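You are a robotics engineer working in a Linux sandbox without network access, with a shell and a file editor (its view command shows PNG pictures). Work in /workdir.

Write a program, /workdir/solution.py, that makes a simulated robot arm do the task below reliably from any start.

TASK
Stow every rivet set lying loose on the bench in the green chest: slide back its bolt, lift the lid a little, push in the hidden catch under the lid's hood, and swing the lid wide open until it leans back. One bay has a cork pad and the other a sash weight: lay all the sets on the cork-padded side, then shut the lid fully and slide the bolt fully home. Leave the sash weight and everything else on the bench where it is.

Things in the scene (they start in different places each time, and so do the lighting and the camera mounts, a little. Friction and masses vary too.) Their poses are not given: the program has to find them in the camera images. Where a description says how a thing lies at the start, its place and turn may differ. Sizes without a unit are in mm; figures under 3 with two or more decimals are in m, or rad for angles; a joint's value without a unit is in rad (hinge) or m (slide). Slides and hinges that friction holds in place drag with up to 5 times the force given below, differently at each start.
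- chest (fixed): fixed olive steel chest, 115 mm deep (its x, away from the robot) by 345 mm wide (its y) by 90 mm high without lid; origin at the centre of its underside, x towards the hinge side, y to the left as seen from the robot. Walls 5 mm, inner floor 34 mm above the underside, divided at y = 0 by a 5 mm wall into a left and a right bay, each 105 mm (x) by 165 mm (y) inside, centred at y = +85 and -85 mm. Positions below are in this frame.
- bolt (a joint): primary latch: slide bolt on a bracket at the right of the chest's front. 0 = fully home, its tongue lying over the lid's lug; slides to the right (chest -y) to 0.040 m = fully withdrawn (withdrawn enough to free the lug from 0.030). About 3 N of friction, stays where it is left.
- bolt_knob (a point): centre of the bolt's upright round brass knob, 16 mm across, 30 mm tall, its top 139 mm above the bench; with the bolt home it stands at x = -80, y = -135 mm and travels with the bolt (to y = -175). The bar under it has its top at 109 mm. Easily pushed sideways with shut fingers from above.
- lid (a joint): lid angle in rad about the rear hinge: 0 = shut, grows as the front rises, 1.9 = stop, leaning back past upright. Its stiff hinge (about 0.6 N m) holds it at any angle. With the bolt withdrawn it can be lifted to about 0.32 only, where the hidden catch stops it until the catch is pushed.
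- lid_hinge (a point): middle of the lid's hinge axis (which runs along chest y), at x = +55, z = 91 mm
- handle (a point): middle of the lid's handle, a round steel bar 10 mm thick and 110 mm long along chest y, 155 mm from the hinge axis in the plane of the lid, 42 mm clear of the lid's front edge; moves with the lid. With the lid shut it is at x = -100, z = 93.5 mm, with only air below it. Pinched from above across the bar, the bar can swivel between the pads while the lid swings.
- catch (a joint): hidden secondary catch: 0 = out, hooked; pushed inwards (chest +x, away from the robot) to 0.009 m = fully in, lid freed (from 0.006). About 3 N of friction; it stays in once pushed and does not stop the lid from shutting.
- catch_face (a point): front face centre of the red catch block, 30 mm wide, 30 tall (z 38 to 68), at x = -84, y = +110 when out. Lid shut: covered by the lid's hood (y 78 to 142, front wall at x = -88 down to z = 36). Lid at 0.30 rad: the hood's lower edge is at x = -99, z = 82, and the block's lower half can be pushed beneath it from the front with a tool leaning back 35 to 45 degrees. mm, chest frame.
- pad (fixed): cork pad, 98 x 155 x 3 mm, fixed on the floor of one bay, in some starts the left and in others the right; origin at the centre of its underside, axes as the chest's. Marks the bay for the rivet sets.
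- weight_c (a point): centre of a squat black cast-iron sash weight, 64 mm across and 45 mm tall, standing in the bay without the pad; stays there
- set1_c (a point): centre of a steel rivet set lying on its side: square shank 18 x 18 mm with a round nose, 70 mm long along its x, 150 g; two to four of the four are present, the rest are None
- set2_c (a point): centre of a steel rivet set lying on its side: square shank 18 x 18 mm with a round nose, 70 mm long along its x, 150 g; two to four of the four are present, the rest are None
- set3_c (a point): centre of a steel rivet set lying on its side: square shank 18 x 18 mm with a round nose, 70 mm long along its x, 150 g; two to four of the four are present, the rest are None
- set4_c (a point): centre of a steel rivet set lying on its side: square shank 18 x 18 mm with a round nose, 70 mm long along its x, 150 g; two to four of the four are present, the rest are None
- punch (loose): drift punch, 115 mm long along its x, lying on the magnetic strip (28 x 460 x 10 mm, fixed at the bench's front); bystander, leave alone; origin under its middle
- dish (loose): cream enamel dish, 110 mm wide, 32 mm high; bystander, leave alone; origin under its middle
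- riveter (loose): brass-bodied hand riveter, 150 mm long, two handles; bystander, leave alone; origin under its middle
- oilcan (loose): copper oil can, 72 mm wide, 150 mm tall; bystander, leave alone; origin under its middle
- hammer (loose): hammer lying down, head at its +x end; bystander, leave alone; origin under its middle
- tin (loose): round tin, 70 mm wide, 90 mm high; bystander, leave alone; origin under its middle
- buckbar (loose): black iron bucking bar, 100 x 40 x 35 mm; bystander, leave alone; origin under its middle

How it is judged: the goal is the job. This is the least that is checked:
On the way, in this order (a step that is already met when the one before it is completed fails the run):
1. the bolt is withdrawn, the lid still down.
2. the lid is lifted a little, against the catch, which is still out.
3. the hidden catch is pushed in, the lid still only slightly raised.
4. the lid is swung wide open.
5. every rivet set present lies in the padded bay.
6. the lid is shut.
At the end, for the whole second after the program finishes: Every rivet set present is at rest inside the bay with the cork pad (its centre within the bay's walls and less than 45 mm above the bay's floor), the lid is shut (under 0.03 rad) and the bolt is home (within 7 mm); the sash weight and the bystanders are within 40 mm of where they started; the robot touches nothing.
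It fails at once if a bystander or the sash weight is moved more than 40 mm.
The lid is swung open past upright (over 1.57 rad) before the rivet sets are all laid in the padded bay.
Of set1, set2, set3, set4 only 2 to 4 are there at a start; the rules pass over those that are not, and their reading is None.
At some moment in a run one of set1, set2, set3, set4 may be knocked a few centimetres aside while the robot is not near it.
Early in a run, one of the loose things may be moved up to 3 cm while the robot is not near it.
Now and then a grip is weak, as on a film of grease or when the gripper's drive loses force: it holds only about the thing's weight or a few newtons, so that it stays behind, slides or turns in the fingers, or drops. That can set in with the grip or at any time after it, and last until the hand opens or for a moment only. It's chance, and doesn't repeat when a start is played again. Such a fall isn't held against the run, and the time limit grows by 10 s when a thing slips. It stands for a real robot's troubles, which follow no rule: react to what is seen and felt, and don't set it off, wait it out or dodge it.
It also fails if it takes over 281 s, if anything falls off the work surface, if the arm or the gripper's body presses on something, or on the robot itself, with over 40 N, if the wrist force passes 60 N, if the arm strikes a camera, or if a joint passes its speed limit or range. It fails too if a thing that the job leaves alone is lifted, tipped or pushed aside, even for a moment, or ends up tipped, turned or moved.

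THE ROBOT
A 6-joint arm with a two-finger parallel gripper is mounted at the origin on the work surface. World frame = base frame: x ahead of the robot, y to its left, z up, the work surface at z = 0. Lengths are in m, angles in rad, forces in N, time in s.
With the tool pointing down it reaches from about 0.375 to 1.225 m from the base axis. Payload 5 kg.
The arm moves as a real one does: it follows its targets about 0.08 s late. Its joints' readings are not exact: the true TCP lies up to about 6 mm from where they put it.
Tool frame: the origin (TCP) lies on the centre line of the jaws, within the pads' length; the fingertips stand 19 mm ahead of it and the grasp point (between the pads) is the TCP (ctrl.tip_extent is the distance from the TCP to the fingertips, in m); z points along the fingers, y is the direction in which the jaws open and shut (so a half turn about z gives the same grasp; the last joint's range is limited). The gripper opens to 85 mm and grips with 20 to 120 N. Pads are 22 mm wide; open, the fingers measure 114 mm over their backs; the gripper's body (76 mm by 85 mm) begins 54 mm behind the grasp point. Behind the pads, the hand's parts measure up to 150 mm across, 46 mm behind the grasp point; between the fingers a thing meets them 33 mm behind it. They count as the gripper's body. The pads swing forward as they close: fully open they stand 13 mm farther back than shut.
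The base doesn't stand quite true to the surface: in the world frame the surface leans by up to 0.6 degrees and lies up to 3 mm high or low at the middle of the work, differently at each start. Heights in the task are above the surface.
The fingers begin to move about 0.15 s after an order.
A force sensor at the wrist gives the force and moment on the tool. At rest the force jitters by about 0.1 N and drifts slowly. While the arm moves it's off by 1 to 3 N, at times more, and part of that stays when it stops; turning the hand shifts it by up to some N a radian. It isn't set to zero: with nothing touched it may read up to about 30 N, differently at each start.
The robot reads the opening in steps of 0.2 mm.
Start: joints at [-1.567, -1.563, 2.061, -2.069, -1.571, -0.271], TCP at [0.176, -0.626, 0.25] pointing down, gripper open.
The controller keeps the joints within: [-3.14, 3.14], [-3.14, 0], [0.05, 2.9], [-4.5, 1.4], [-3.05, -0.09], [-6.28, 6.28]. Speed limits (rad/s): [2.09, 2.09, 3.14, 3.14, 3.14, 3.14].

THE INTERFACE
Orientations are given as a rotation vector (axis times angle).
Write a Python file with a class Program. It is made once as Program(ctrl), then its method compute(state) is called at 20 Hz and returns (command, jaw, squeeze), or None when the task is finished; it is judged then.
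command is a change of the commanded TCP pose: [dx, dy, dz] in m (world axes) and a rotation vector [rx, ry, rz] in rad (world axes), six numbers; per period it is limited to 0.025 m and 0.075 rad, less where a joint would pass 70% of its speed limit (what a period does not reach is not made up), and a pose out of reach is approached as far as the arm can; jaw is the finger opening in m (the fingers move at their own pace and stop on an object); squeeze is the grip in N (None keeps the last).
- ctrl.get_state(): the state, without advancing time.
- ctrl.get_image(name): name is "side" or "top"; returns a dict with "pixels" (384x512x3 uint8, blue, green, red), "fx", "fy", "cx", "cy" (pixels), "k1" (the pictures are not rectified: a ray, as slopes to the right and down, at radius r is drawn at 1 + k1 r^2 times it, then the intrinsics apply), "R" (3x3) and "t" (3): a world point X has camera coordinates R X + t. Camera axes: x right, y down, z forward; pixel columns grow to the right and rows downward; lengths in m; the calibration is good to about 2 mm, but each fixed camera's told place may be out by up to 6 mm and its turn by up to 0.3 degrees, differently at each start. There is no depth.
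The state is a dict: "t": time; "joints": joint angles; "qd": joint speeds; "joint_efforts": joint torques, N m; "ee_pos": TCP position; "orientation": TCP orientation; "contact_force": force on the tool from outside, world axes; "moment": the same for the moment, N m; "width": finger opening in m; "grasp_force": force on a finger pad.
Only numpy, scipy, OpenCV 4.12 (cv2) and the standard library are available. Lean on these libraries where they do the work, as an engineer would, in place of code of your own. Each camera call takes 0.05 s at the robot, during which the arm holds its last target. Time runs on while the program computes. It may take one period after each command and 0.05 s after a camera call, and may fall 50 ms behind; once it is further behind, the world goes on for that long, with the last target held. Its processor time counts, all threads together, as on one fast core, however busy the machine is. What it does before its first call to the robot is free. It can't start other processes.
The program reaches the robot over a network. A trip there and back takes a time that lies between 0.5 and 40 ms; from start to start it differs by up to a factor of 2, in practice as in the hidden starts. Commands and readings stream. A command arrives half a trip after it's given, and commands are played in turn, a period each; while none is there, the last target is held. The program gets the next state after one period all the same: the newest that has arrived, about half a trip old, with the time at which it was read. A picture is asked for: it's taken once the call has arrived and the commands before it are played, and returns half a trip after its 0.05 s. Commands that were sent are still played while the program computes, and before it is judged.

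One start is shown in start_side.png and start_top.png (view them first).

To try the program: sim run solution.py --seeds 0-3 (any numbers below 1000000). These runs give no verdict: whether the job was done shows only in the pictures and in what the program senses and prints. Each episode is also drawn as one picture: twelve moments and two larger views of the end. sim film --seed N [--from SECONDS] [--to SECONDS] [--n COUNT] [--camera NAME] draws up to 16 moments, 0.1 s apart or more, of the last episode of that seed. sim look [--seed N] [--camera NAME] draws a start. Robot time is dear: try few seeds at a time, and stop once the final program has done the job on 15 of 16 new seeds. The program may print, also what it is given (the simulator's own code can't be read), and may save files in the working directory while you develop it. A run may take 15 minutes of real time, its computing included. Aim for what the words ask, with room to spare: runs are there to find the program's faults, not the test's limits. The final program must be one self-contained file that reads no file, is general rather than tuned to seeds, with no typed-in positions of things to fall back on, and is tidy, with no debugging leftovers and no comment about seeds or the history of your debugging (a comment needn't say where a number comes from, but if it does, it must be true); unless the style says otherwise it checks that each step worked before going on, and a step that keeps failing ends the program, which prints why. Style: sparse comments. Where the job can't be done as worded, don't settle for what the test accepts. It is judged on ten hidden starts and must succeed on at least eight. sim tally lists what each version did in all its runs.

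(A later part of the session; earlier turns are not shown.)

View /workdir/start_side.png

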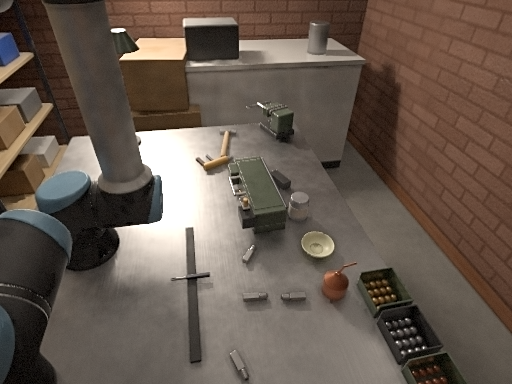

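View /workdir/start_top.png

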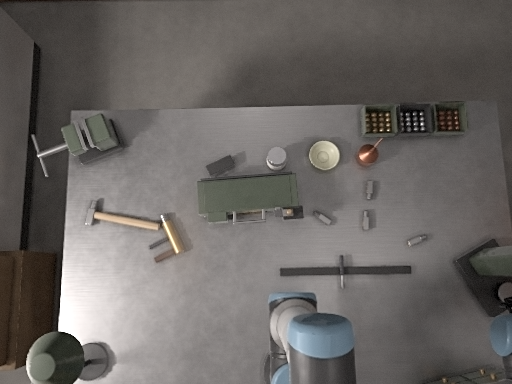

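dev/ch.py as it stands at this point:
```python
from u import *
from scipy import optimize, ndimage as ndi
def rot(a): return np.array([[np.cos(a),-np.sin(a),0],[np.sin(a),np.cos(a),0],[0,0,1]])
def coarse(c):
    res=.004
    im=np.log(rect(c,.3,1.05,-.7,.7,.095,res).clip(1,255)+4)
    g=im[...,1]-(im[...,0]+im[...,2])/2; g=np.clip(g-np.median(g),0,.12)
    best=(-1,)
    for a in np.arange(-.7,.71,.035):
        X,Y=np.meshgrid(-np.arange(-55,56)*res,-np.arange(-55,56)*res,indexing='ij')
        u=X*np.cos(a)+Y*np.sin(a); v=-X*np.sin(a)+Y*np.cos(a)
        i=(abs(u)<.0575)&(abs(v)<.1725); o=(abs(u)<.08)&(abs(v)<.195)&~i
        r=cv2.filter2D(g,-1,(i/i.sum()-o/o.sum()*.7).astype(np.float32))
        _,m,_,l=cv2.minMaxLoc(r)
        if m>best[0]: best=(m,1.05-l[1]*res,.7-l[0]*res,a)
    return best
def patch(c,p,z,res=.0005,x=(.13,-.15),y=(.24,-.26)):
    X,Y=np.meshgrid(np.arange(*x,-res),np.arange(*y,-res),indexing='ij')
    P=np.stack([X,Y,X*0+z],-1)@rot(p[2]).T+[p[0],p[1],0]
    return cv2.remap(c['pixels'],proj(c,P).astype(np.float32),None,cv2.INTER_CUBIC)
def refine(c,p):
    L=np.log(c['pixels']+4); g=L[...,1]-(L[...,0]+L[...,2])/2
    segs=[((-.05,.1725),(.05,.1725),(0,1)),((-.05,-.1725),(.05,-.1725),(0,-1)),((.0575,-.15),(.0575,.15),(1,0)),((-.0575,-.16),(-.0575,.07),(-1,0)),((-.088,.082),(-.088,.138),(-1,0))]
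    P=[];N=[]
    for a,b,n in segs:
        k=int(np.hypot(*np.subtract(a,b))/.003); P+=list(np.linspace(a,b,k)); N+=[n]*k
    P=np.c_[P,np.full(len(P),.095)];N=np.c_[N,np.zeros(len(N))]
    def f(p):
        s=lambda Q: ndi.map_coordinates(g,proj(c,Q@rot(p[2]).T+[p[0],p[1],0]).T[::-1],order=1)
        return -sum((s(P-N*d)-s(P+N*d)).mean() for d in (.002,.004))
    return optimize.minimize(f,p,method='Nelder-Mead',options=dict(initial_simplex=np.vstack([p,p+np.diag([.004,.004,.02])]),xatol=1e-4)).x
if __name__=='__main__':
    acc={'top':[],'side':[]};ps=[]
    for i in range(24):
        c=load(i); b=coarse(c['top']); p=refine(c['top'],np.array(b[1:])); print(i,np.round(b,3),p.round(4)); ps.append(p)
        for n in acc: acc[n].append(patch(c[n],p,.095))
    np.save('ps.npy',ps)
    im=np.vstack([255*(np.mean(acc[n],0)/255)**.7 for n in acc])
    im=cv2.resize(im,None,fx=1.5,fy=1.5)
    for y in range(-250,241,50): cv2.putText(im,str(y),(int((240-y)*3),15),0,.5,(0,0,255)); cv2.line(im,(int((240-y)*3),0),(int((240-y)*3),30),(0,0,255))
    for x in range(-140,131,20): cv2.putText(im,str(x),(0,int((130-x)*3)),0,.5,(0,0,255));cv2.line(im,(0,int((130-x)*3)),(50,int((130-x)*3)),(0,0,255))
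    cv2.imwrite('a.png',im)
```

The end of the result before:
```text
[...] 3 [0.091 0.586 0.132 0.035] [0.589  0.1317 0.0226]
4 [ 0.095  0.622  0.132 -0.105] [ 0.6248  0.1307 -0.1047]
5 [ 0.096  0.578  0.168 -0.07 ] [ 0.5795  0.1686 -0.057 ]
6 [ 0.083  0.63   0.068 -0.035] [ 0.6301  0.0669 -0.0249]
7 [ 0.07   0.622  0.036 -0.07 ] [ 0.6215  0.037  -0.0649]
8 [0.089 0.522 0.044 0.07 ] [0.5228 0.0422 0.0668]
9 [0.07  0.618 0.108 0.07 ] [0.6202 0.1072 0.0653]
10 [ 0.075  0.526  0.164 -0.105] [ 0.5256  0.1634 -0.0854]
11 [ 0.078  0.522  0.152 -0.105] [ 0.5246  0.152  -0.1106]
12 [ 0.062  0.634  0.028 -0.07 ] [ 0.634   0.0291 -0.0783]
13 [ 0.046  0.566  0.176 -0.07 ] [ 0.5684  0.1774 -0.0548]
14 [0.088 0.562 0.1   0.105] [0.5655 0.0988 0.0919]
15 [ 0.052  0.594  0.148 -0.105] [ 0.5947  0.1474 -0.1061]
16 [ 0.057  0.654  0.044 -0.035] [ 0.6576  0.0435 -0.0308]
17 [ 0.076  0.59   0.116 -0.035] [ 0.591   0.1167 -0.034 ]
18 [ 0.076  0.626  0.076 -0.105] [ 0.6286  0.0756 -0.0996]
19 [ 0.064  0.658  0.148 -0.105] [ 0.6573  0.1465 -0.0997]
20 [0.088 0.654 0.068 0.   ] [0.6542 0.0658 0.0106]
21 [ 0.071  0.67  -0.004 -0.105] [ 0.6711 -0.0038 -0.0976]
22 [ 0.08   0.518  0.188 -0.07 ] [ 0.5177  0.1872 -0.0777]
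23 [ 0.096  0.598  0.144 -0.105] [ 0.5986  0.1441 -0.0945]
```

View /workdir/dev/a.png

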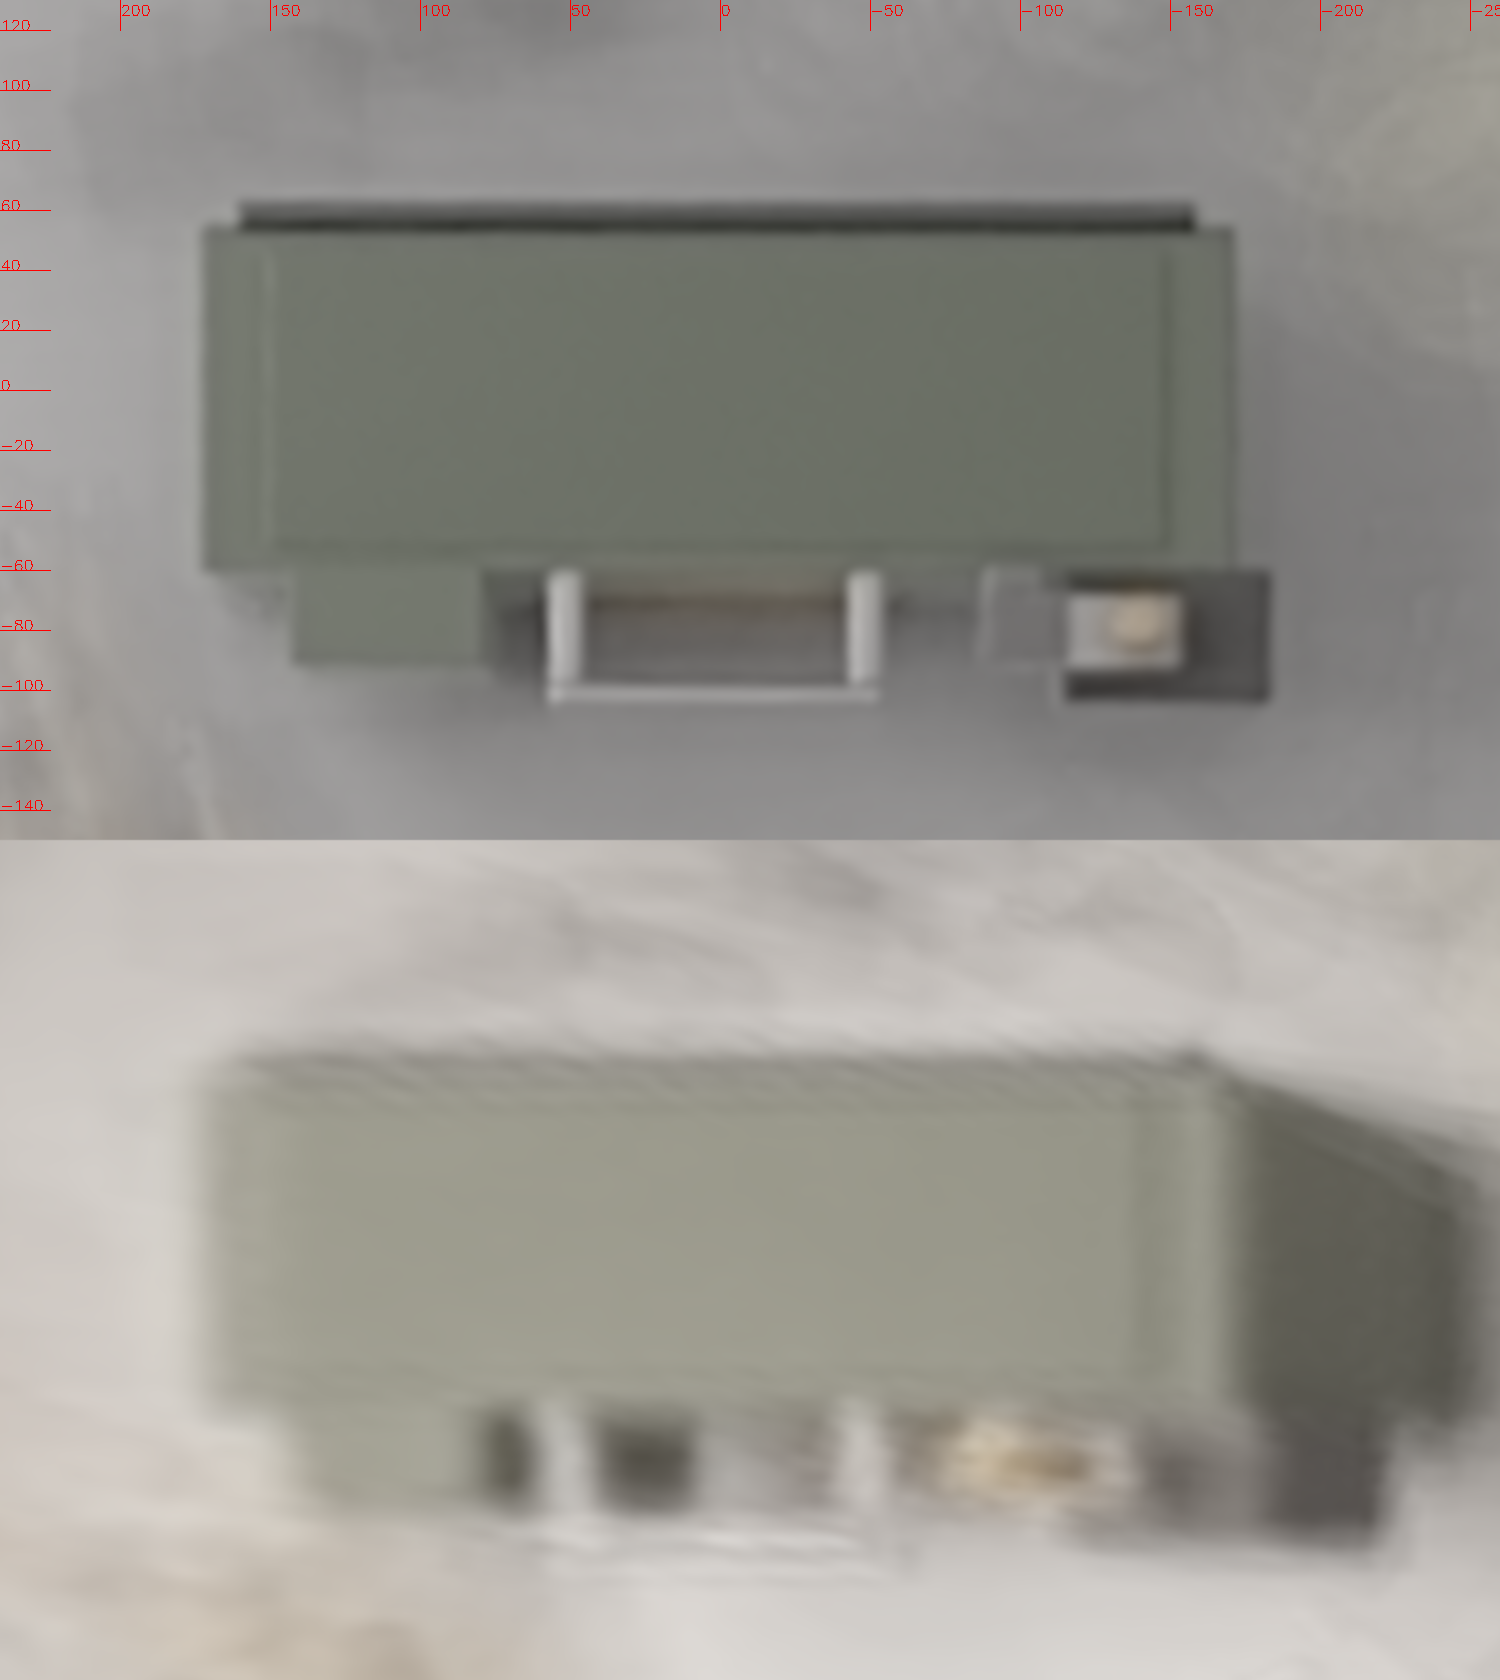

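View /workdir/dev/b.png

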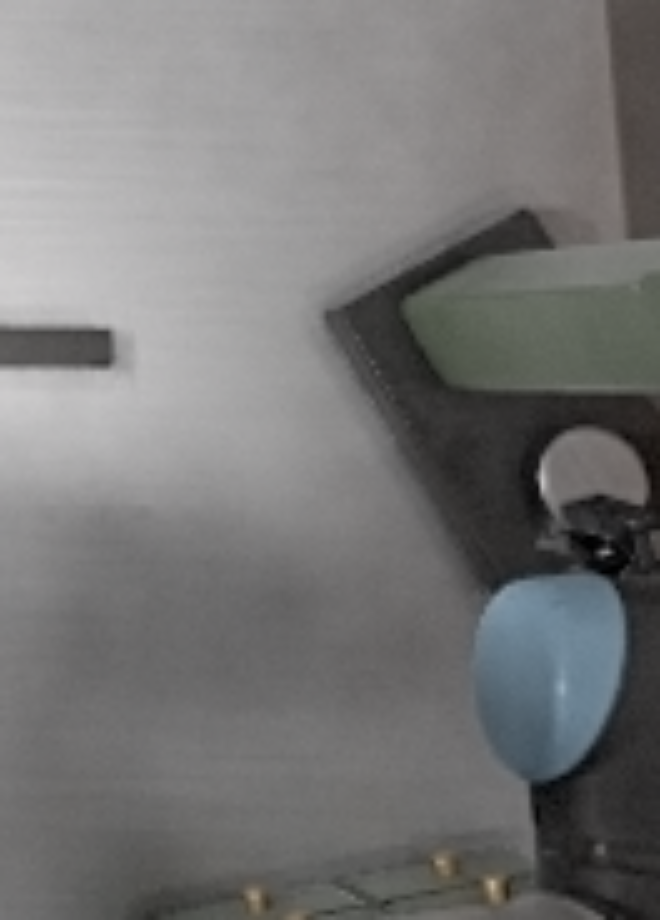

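```bash
cd /workdir/dev; cat > se.py <<'E'
from ch import *
import time
RES=.002
def maps(c,z=.016):
    L=np.log(rect(c,.25,.9,-.62,.45,z,RES).clip(0,255).mean(-1)+6)
    return L
def kern(a,f,n=24):
    X,Y=np.meshgrid(-np.arange(-n,n+1)*RES*1000,-np.arange(-n,n+1)*RES*1000,indexing='ij')
    u=X*np.cos(a)+Y*np.sin(a); v=-X*np.sin(a)+Y*np.cos(a)
    k=f(u,v).astype(np.float32); return k/k.sum()
def box(u0,u1,v0,v1): return lambda u,v: np.clip(np.minimum(u-u0,u1-u)/2+.5,0,1)*np.clip(np.minimum(v-v0,v1-v)/2+.5,0,1)
def detect(c):
    L=maps(c)
    gx=-cv2.Sobel(L,-1,0,1)/8; gy=-cv2.Sobel(L,-1,1,0)/8
    A=np.arange(0,2*np.pi,np.pi/18); S=[]
    for a in A:
        gu=abs(gx*np.cos(a)+gy*np.sin(a)); gv=abs(-gx*np.sin(a)+gy*np.cos(a))
        q=lambda g:np.sqrt(np.minimum(g,.1)).astype(np.float32)
        F=lambda g,*b: cv2.filter2D(g,-1,kern(a,box(*b)))
        gu,gv=q(gu),q(gv)
        s=np.minimum(F(gv,-33,10,7,11),F(gv,-33,10,-11,-7))+.4*F(gu,-37,-33,-7,7)+.6*F(np.maximum(gu,gv),14,35,-7,7)-.8*F(gu,-28,4,-10,10)-.8*np.minimum(F(gv,-35,35,17,24),F(gv,-35,35,-24,-17))-.4*F(gv,-52,-42,-12,12)
        S.append(s)
    S=np.array(S); m=S.max(0); out=[]
    for _ in range(7):
        _,v,_,l=cv2.minMaxLoc(m); out.append((v,.9-l[1]*RES,.45-l[0]*RES,A[S[:,l[1],l[0]].argmax()])); cv2.circle(m,l,20,-1,-1)
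    return out
if __name__=='__main__':
    ims=[];R=[]
    for i in range(24):
        c=load(i)['top']; t=time.time(); o=detect(c); R.append(o); im=rect(c,.25,.9,-.62,.45,.016,RES)
        for v,x,y,a in o:
            p=np.array([(.45-y)/RES,(.9-x)/RES]); d=np.array([-np.sin(a),-np.cos(a)])*17
            cv2.arrowedLine(im,tuple((p-d).astype(int)),tuple((p+d).astype(int)),(0,0,255));cv2.putText(im,'%d'%(v*1000),tuple((p+8).astype(int)),0,.4,(0,255,255))
        ims.append(im)
    print(time.time()-t); pickle.dump(R,open('R.pkl','wb'))
    cv2.imwrite('a.png',tile(ims,4))
E
python3 se.py 2>/dev/null
```

View /workdir/dev/a.png

```text
2.0672004222869873
```

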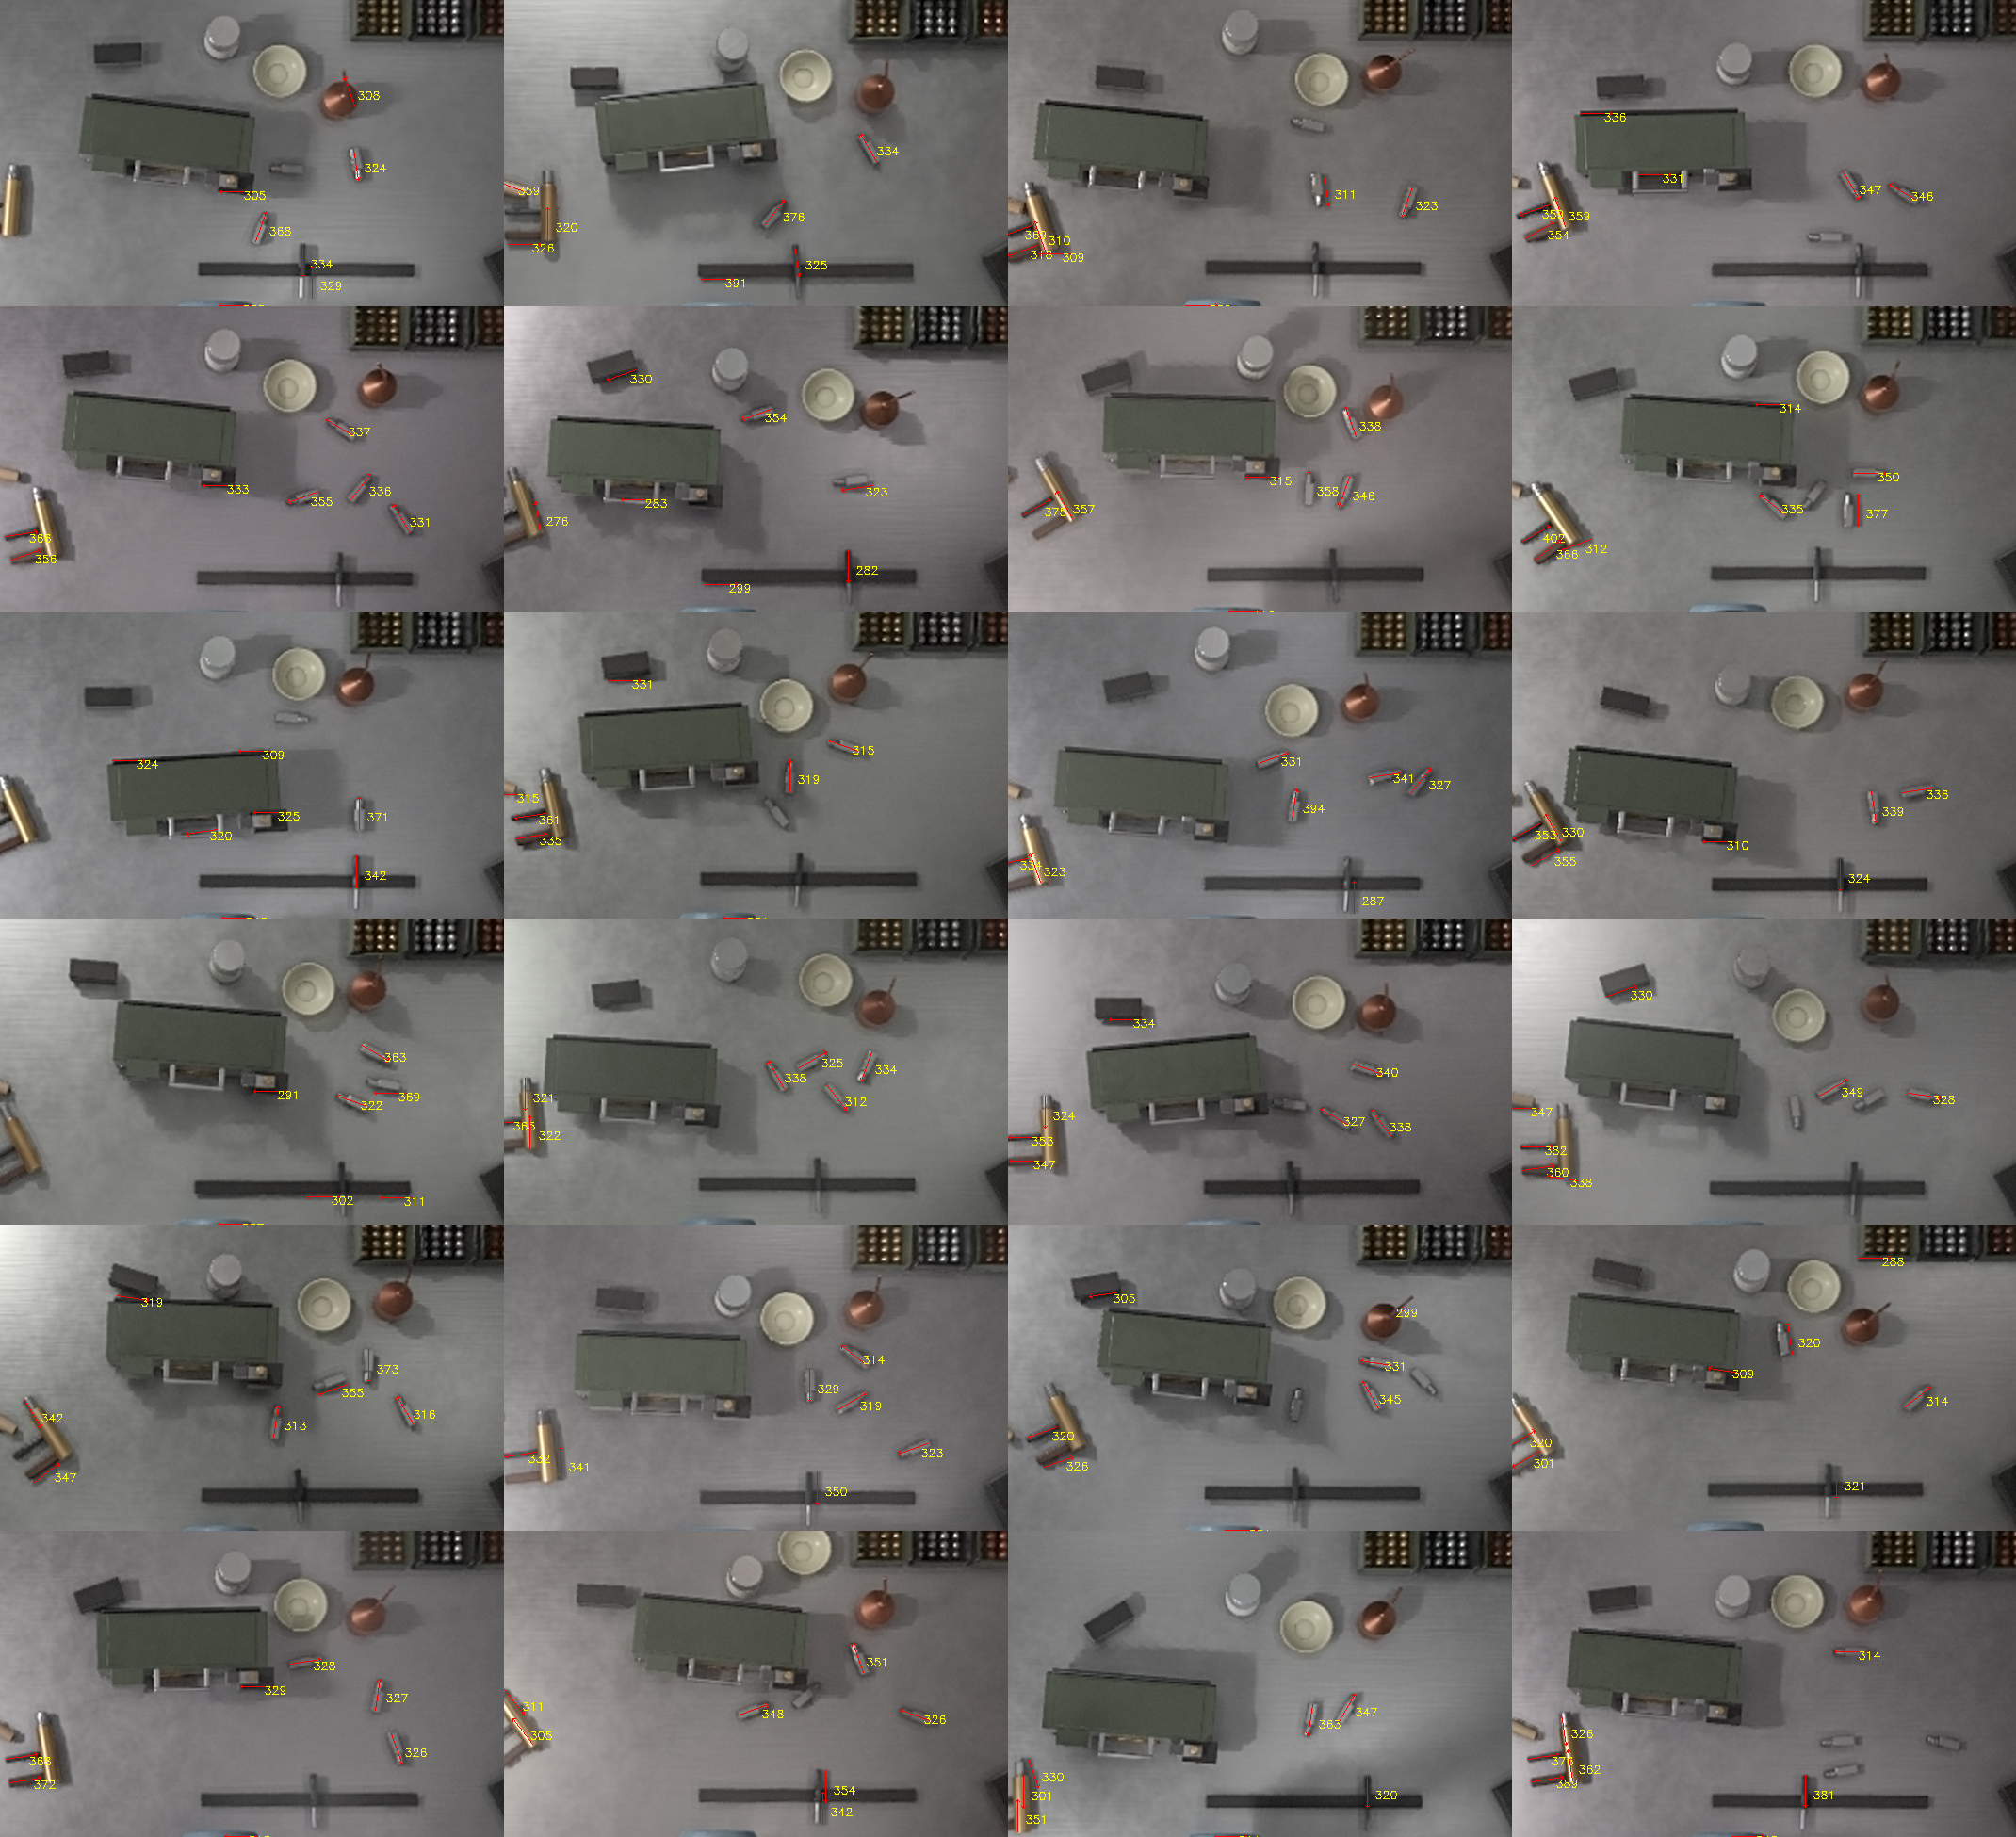

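```bash
cd /workdir/dev; cat > t.py <<'E'
from se import *
R=pickle.load(open('R.pkl','rb'));ps=np.load('ps.npy');ims=[]
for i in range(24):
    c=load(i)['top']
    for v,x,y,a in R[i]:
        if .38<x<.72 and y<ps[i][1]-.2: ims.append(patch(c,(x,y,a),.016,.0005,(.05,-.05),(.035,-.035))*1.5)
cv2.imwrite('a.png',tile(ims,12))
E
python3 t.py 2>/dev/null
```

View /workdir/dev/a.png

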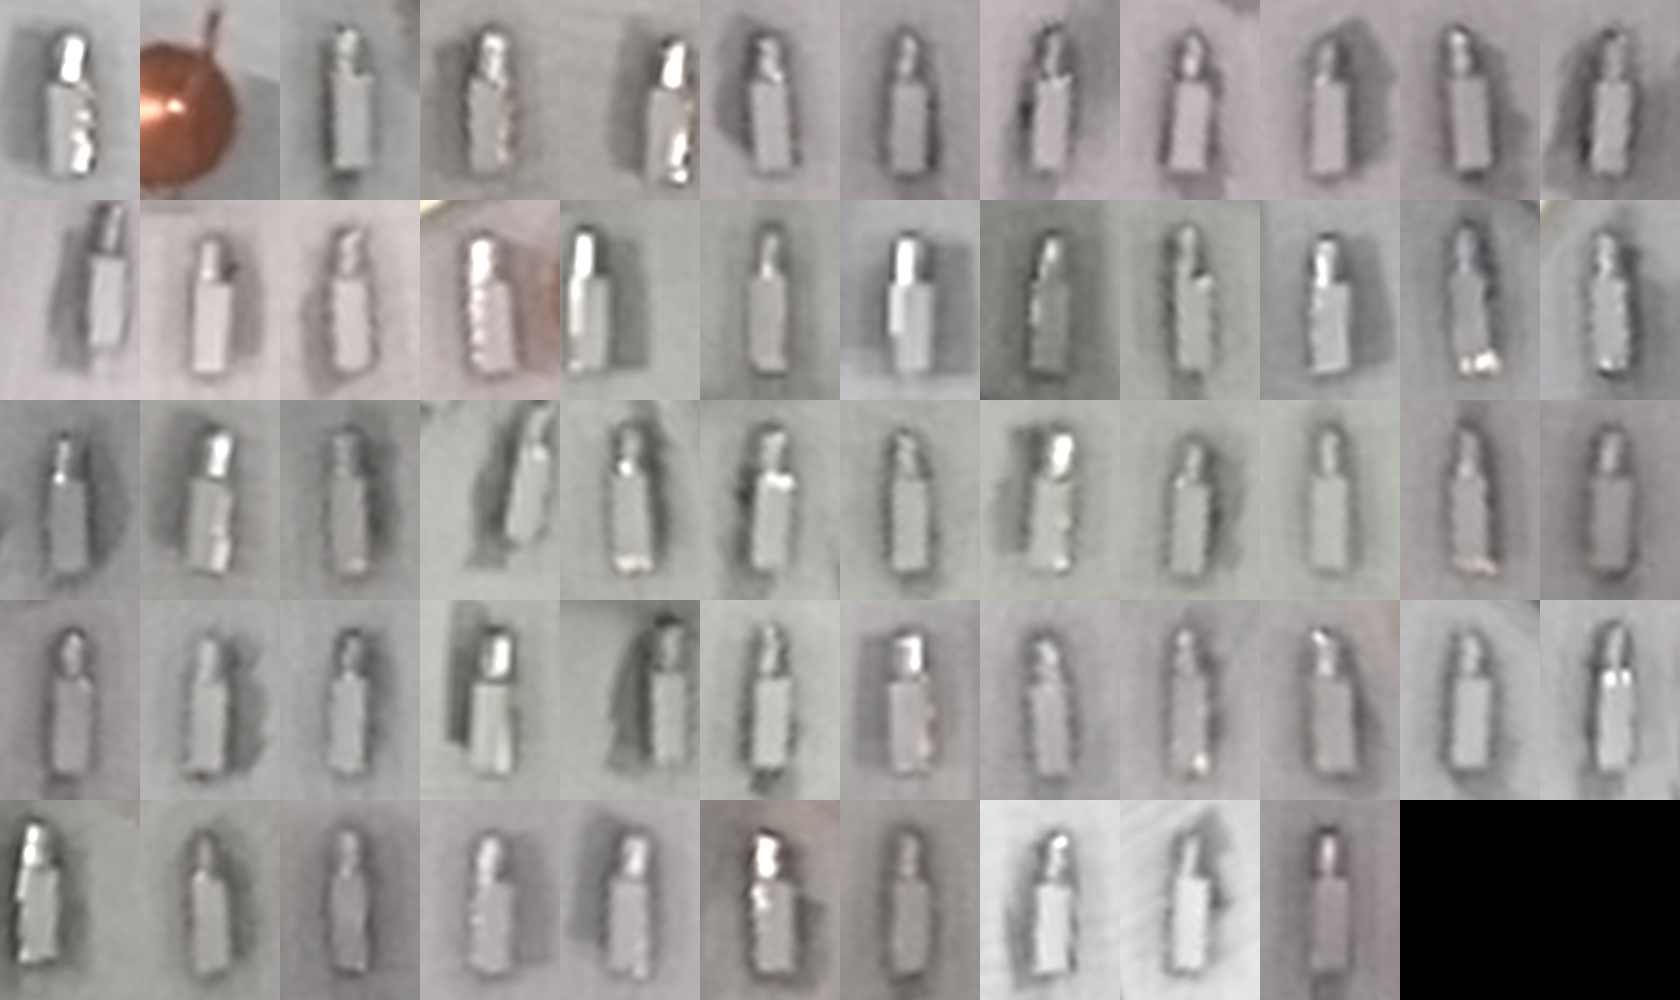

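```bash
cd /workdir/dev; cat > se.py <<'E'
from ch import *
import time
RES=.002
def seg(a,b,n):
    p=np.linspace(a,b,n)/1000; d=np.subtract(b,a)/np.hypot(*np.subtract(b,a)); return p,np.tile([-d[1],d[0]],(n,1))
parts=[seg((-32,-8.5),(8,-8.5),12),seg((8,8.5),(-32,8.5),12),seg((-34.5,5),(-34.5,-5),4),seg((15,-4.5),(29,-4.5),5),seg((29,4.5),(15,4.5),5),seg((32,-1.5),(32,1.5),2)]
P=np.vstack([p for p,_ in parts]);N=np.vstack([n for _,n in parts]); idx=np.cumsum([len(p) for p,_ in parts])[:-1]
def detect(c):
    im=rect(c,.25,.9,-.62,.45,.016,RES).clip(0,255)
    L=np.log(im.mean(-1)+6)
    G=np.dstack([-cv2.Sobel(L,-1,0,1)/8,-cv2.Sobel(L,-1,1,0)/8]); G/=np.sqrt((G**2).sum(-1,keepdims=True)+.03**2)
    A=np.arange(0,2*np.pi,np.pi/18); S=[]
    gx,gy=G[...,0].copy(),G[...,1].copy()
    for a in A:
        R=rot(a)[:2,:2]; k=np.zeros((41,41,2),np.float32); ij=np.round(20-P@R.T/RES).astype(int); np.add.at(k,tuple(ij.T),N@R.T/len(P))
        S.append(cv2.filter2D(gx,-1,k[...,0])+cv2.filter2D(gy,-1,k[...,1]))
    S=np.array(S); m=S.max(0); out=[]
    def ev(p):
        R=rot(p[2])[:2,:2]; ij=(([.9,.45]-(P@R.T+p[:2]))/RES).T
        return (np.stack([ndi.map_coordinates(g,ij,order=1) for g in (gx,gy)],1)*(N@R.T)).sum(1)
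    for _ in range(8):
        _,v,_,l=cv2.minMaxLoc(m); p=np.array([.9-l[1]*RES,.45-l[0]*RES,A[S[:,l[1],l[0]].argmax()]]); cv2.circle(m,l,12,-1,-1)
        p=optimize.minimize(lambda p:-ev(p).mean(),p,method='Nelder-Mead',options=dict(initial_simplex=np.vstack([p,p+np.diag([.001,.001,.05])]),xatol=3e-4,fatol=1e-2)).x
        e=ev(p); out.append((e.mean(),*p,[x.mean() for x in np.split(e,idx)]))
    return out
if __name__=='__main__':
    ims=[];R=[]
    for i in range(24):
        c=load(i)['top']; t=time.time(); o=detect(c); R.append(o); im=rect(c,.25,.9,-.62,.45,.016,RES)
        for v,x,y,a,_ in o:
            if v<.45: continue
            p=np.array([(.45-y)/RES,(.9-x)/RES]); d=np.array([-np.sin(a),-np.cos(a)])*17
            cv2.arrowedLine(im,tuple((p-d).astype(int)),tuple((p+d).astype(int)),(0,0,255));cv2.putText(im,'%d'%(v*100),tuple((p+8).astype(int)),0,.5,(0,255,255))
        ims.append(im); print(i,np.round(sorted([x[0] for x in o])[::-1],2))
    print(time.time()-t); pickle.dump(R,open('R.pkl','wb'))
    cv2.imwrite('a.png',tile(ims,4))
E
python3 se.py 2>/dev/null
```

View /workdir/dev/a.png

```text
0 [0.92 0.91 0.89 0.87 0.87 0.65 0.64 0.63]
1 [0.93 0.91 0.89 0.88 0.87 0.87 0.85 0.67]
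2 [0.9  0.89 0.89 0.88 0.85 0.85 0.83 0.79]
3 [0.94 0.94 0.91 0.89 0.88 0.87 0.57 0.56]
4 [0.95 0.95 0.93 0.91 0.9  0.88 0.87 0.8 ]
5 [0.95 0.89 0.87 0.85 0.67 0.66 0.63 0.61]
6 [0.93 0.93 0.91 0.84 0.84 0.79 0.79 0.57]
7 [0.95 0.94 0.92 0.92 0.91 0.89 0.89 0.84]
8 [0.92 0.91 0.89 0.87 0.86 0.84 0.67 0.41]
9 [0.94 0.93 0.89 0.87 0.86 0.85 0.83 0.56]
10 [0.94 0.94 0.94 0.93 0.91 0.88 0.86 0.59]
11 [0.93 0.91 0.91 0.86 0.85 0.82 0.62 0.4 ]
12 [0.93 0.92 0.9  0.86 0.84 0.84 0.66 0.55]
13 [0.94 0.92 0.91 0.91 0.9  0.88 0.81 0.49]
14 [0.93 0.93 0.92 0.92 0.9  0.89 0.72 0.5 ]
15 [0.92 0.91 0.89 0.89 0.88 0.68 0.59 0.56]
16 [0.91 0.9  0.89 0.87 0.85 0.63 0.57 0.53]
17 [0.92 0.89 0.88 0.88 0.88 0.88 0.86 0.81]
18 [0.94 0.9  0.9  0.89 0.87 0.86 0.64 0.63]
19 [0.93 0.88 0.87 0.8  0.74 0.67 0.52 0.43]
20 [0.92 0.91 0.88 0.88 0.85 0.77 0.62 0.49]
21 [0.95 0.93 0.91 0.91 0.84 0.76 0.72 0.54]
22 [0.93 0.89 0.87 0.86 0.85 0.84 0.65 0.58]
23 [0.91 0.9  0.88 0.87 0.87 0.69 0.67 0.63]
0.5045678615570068
```

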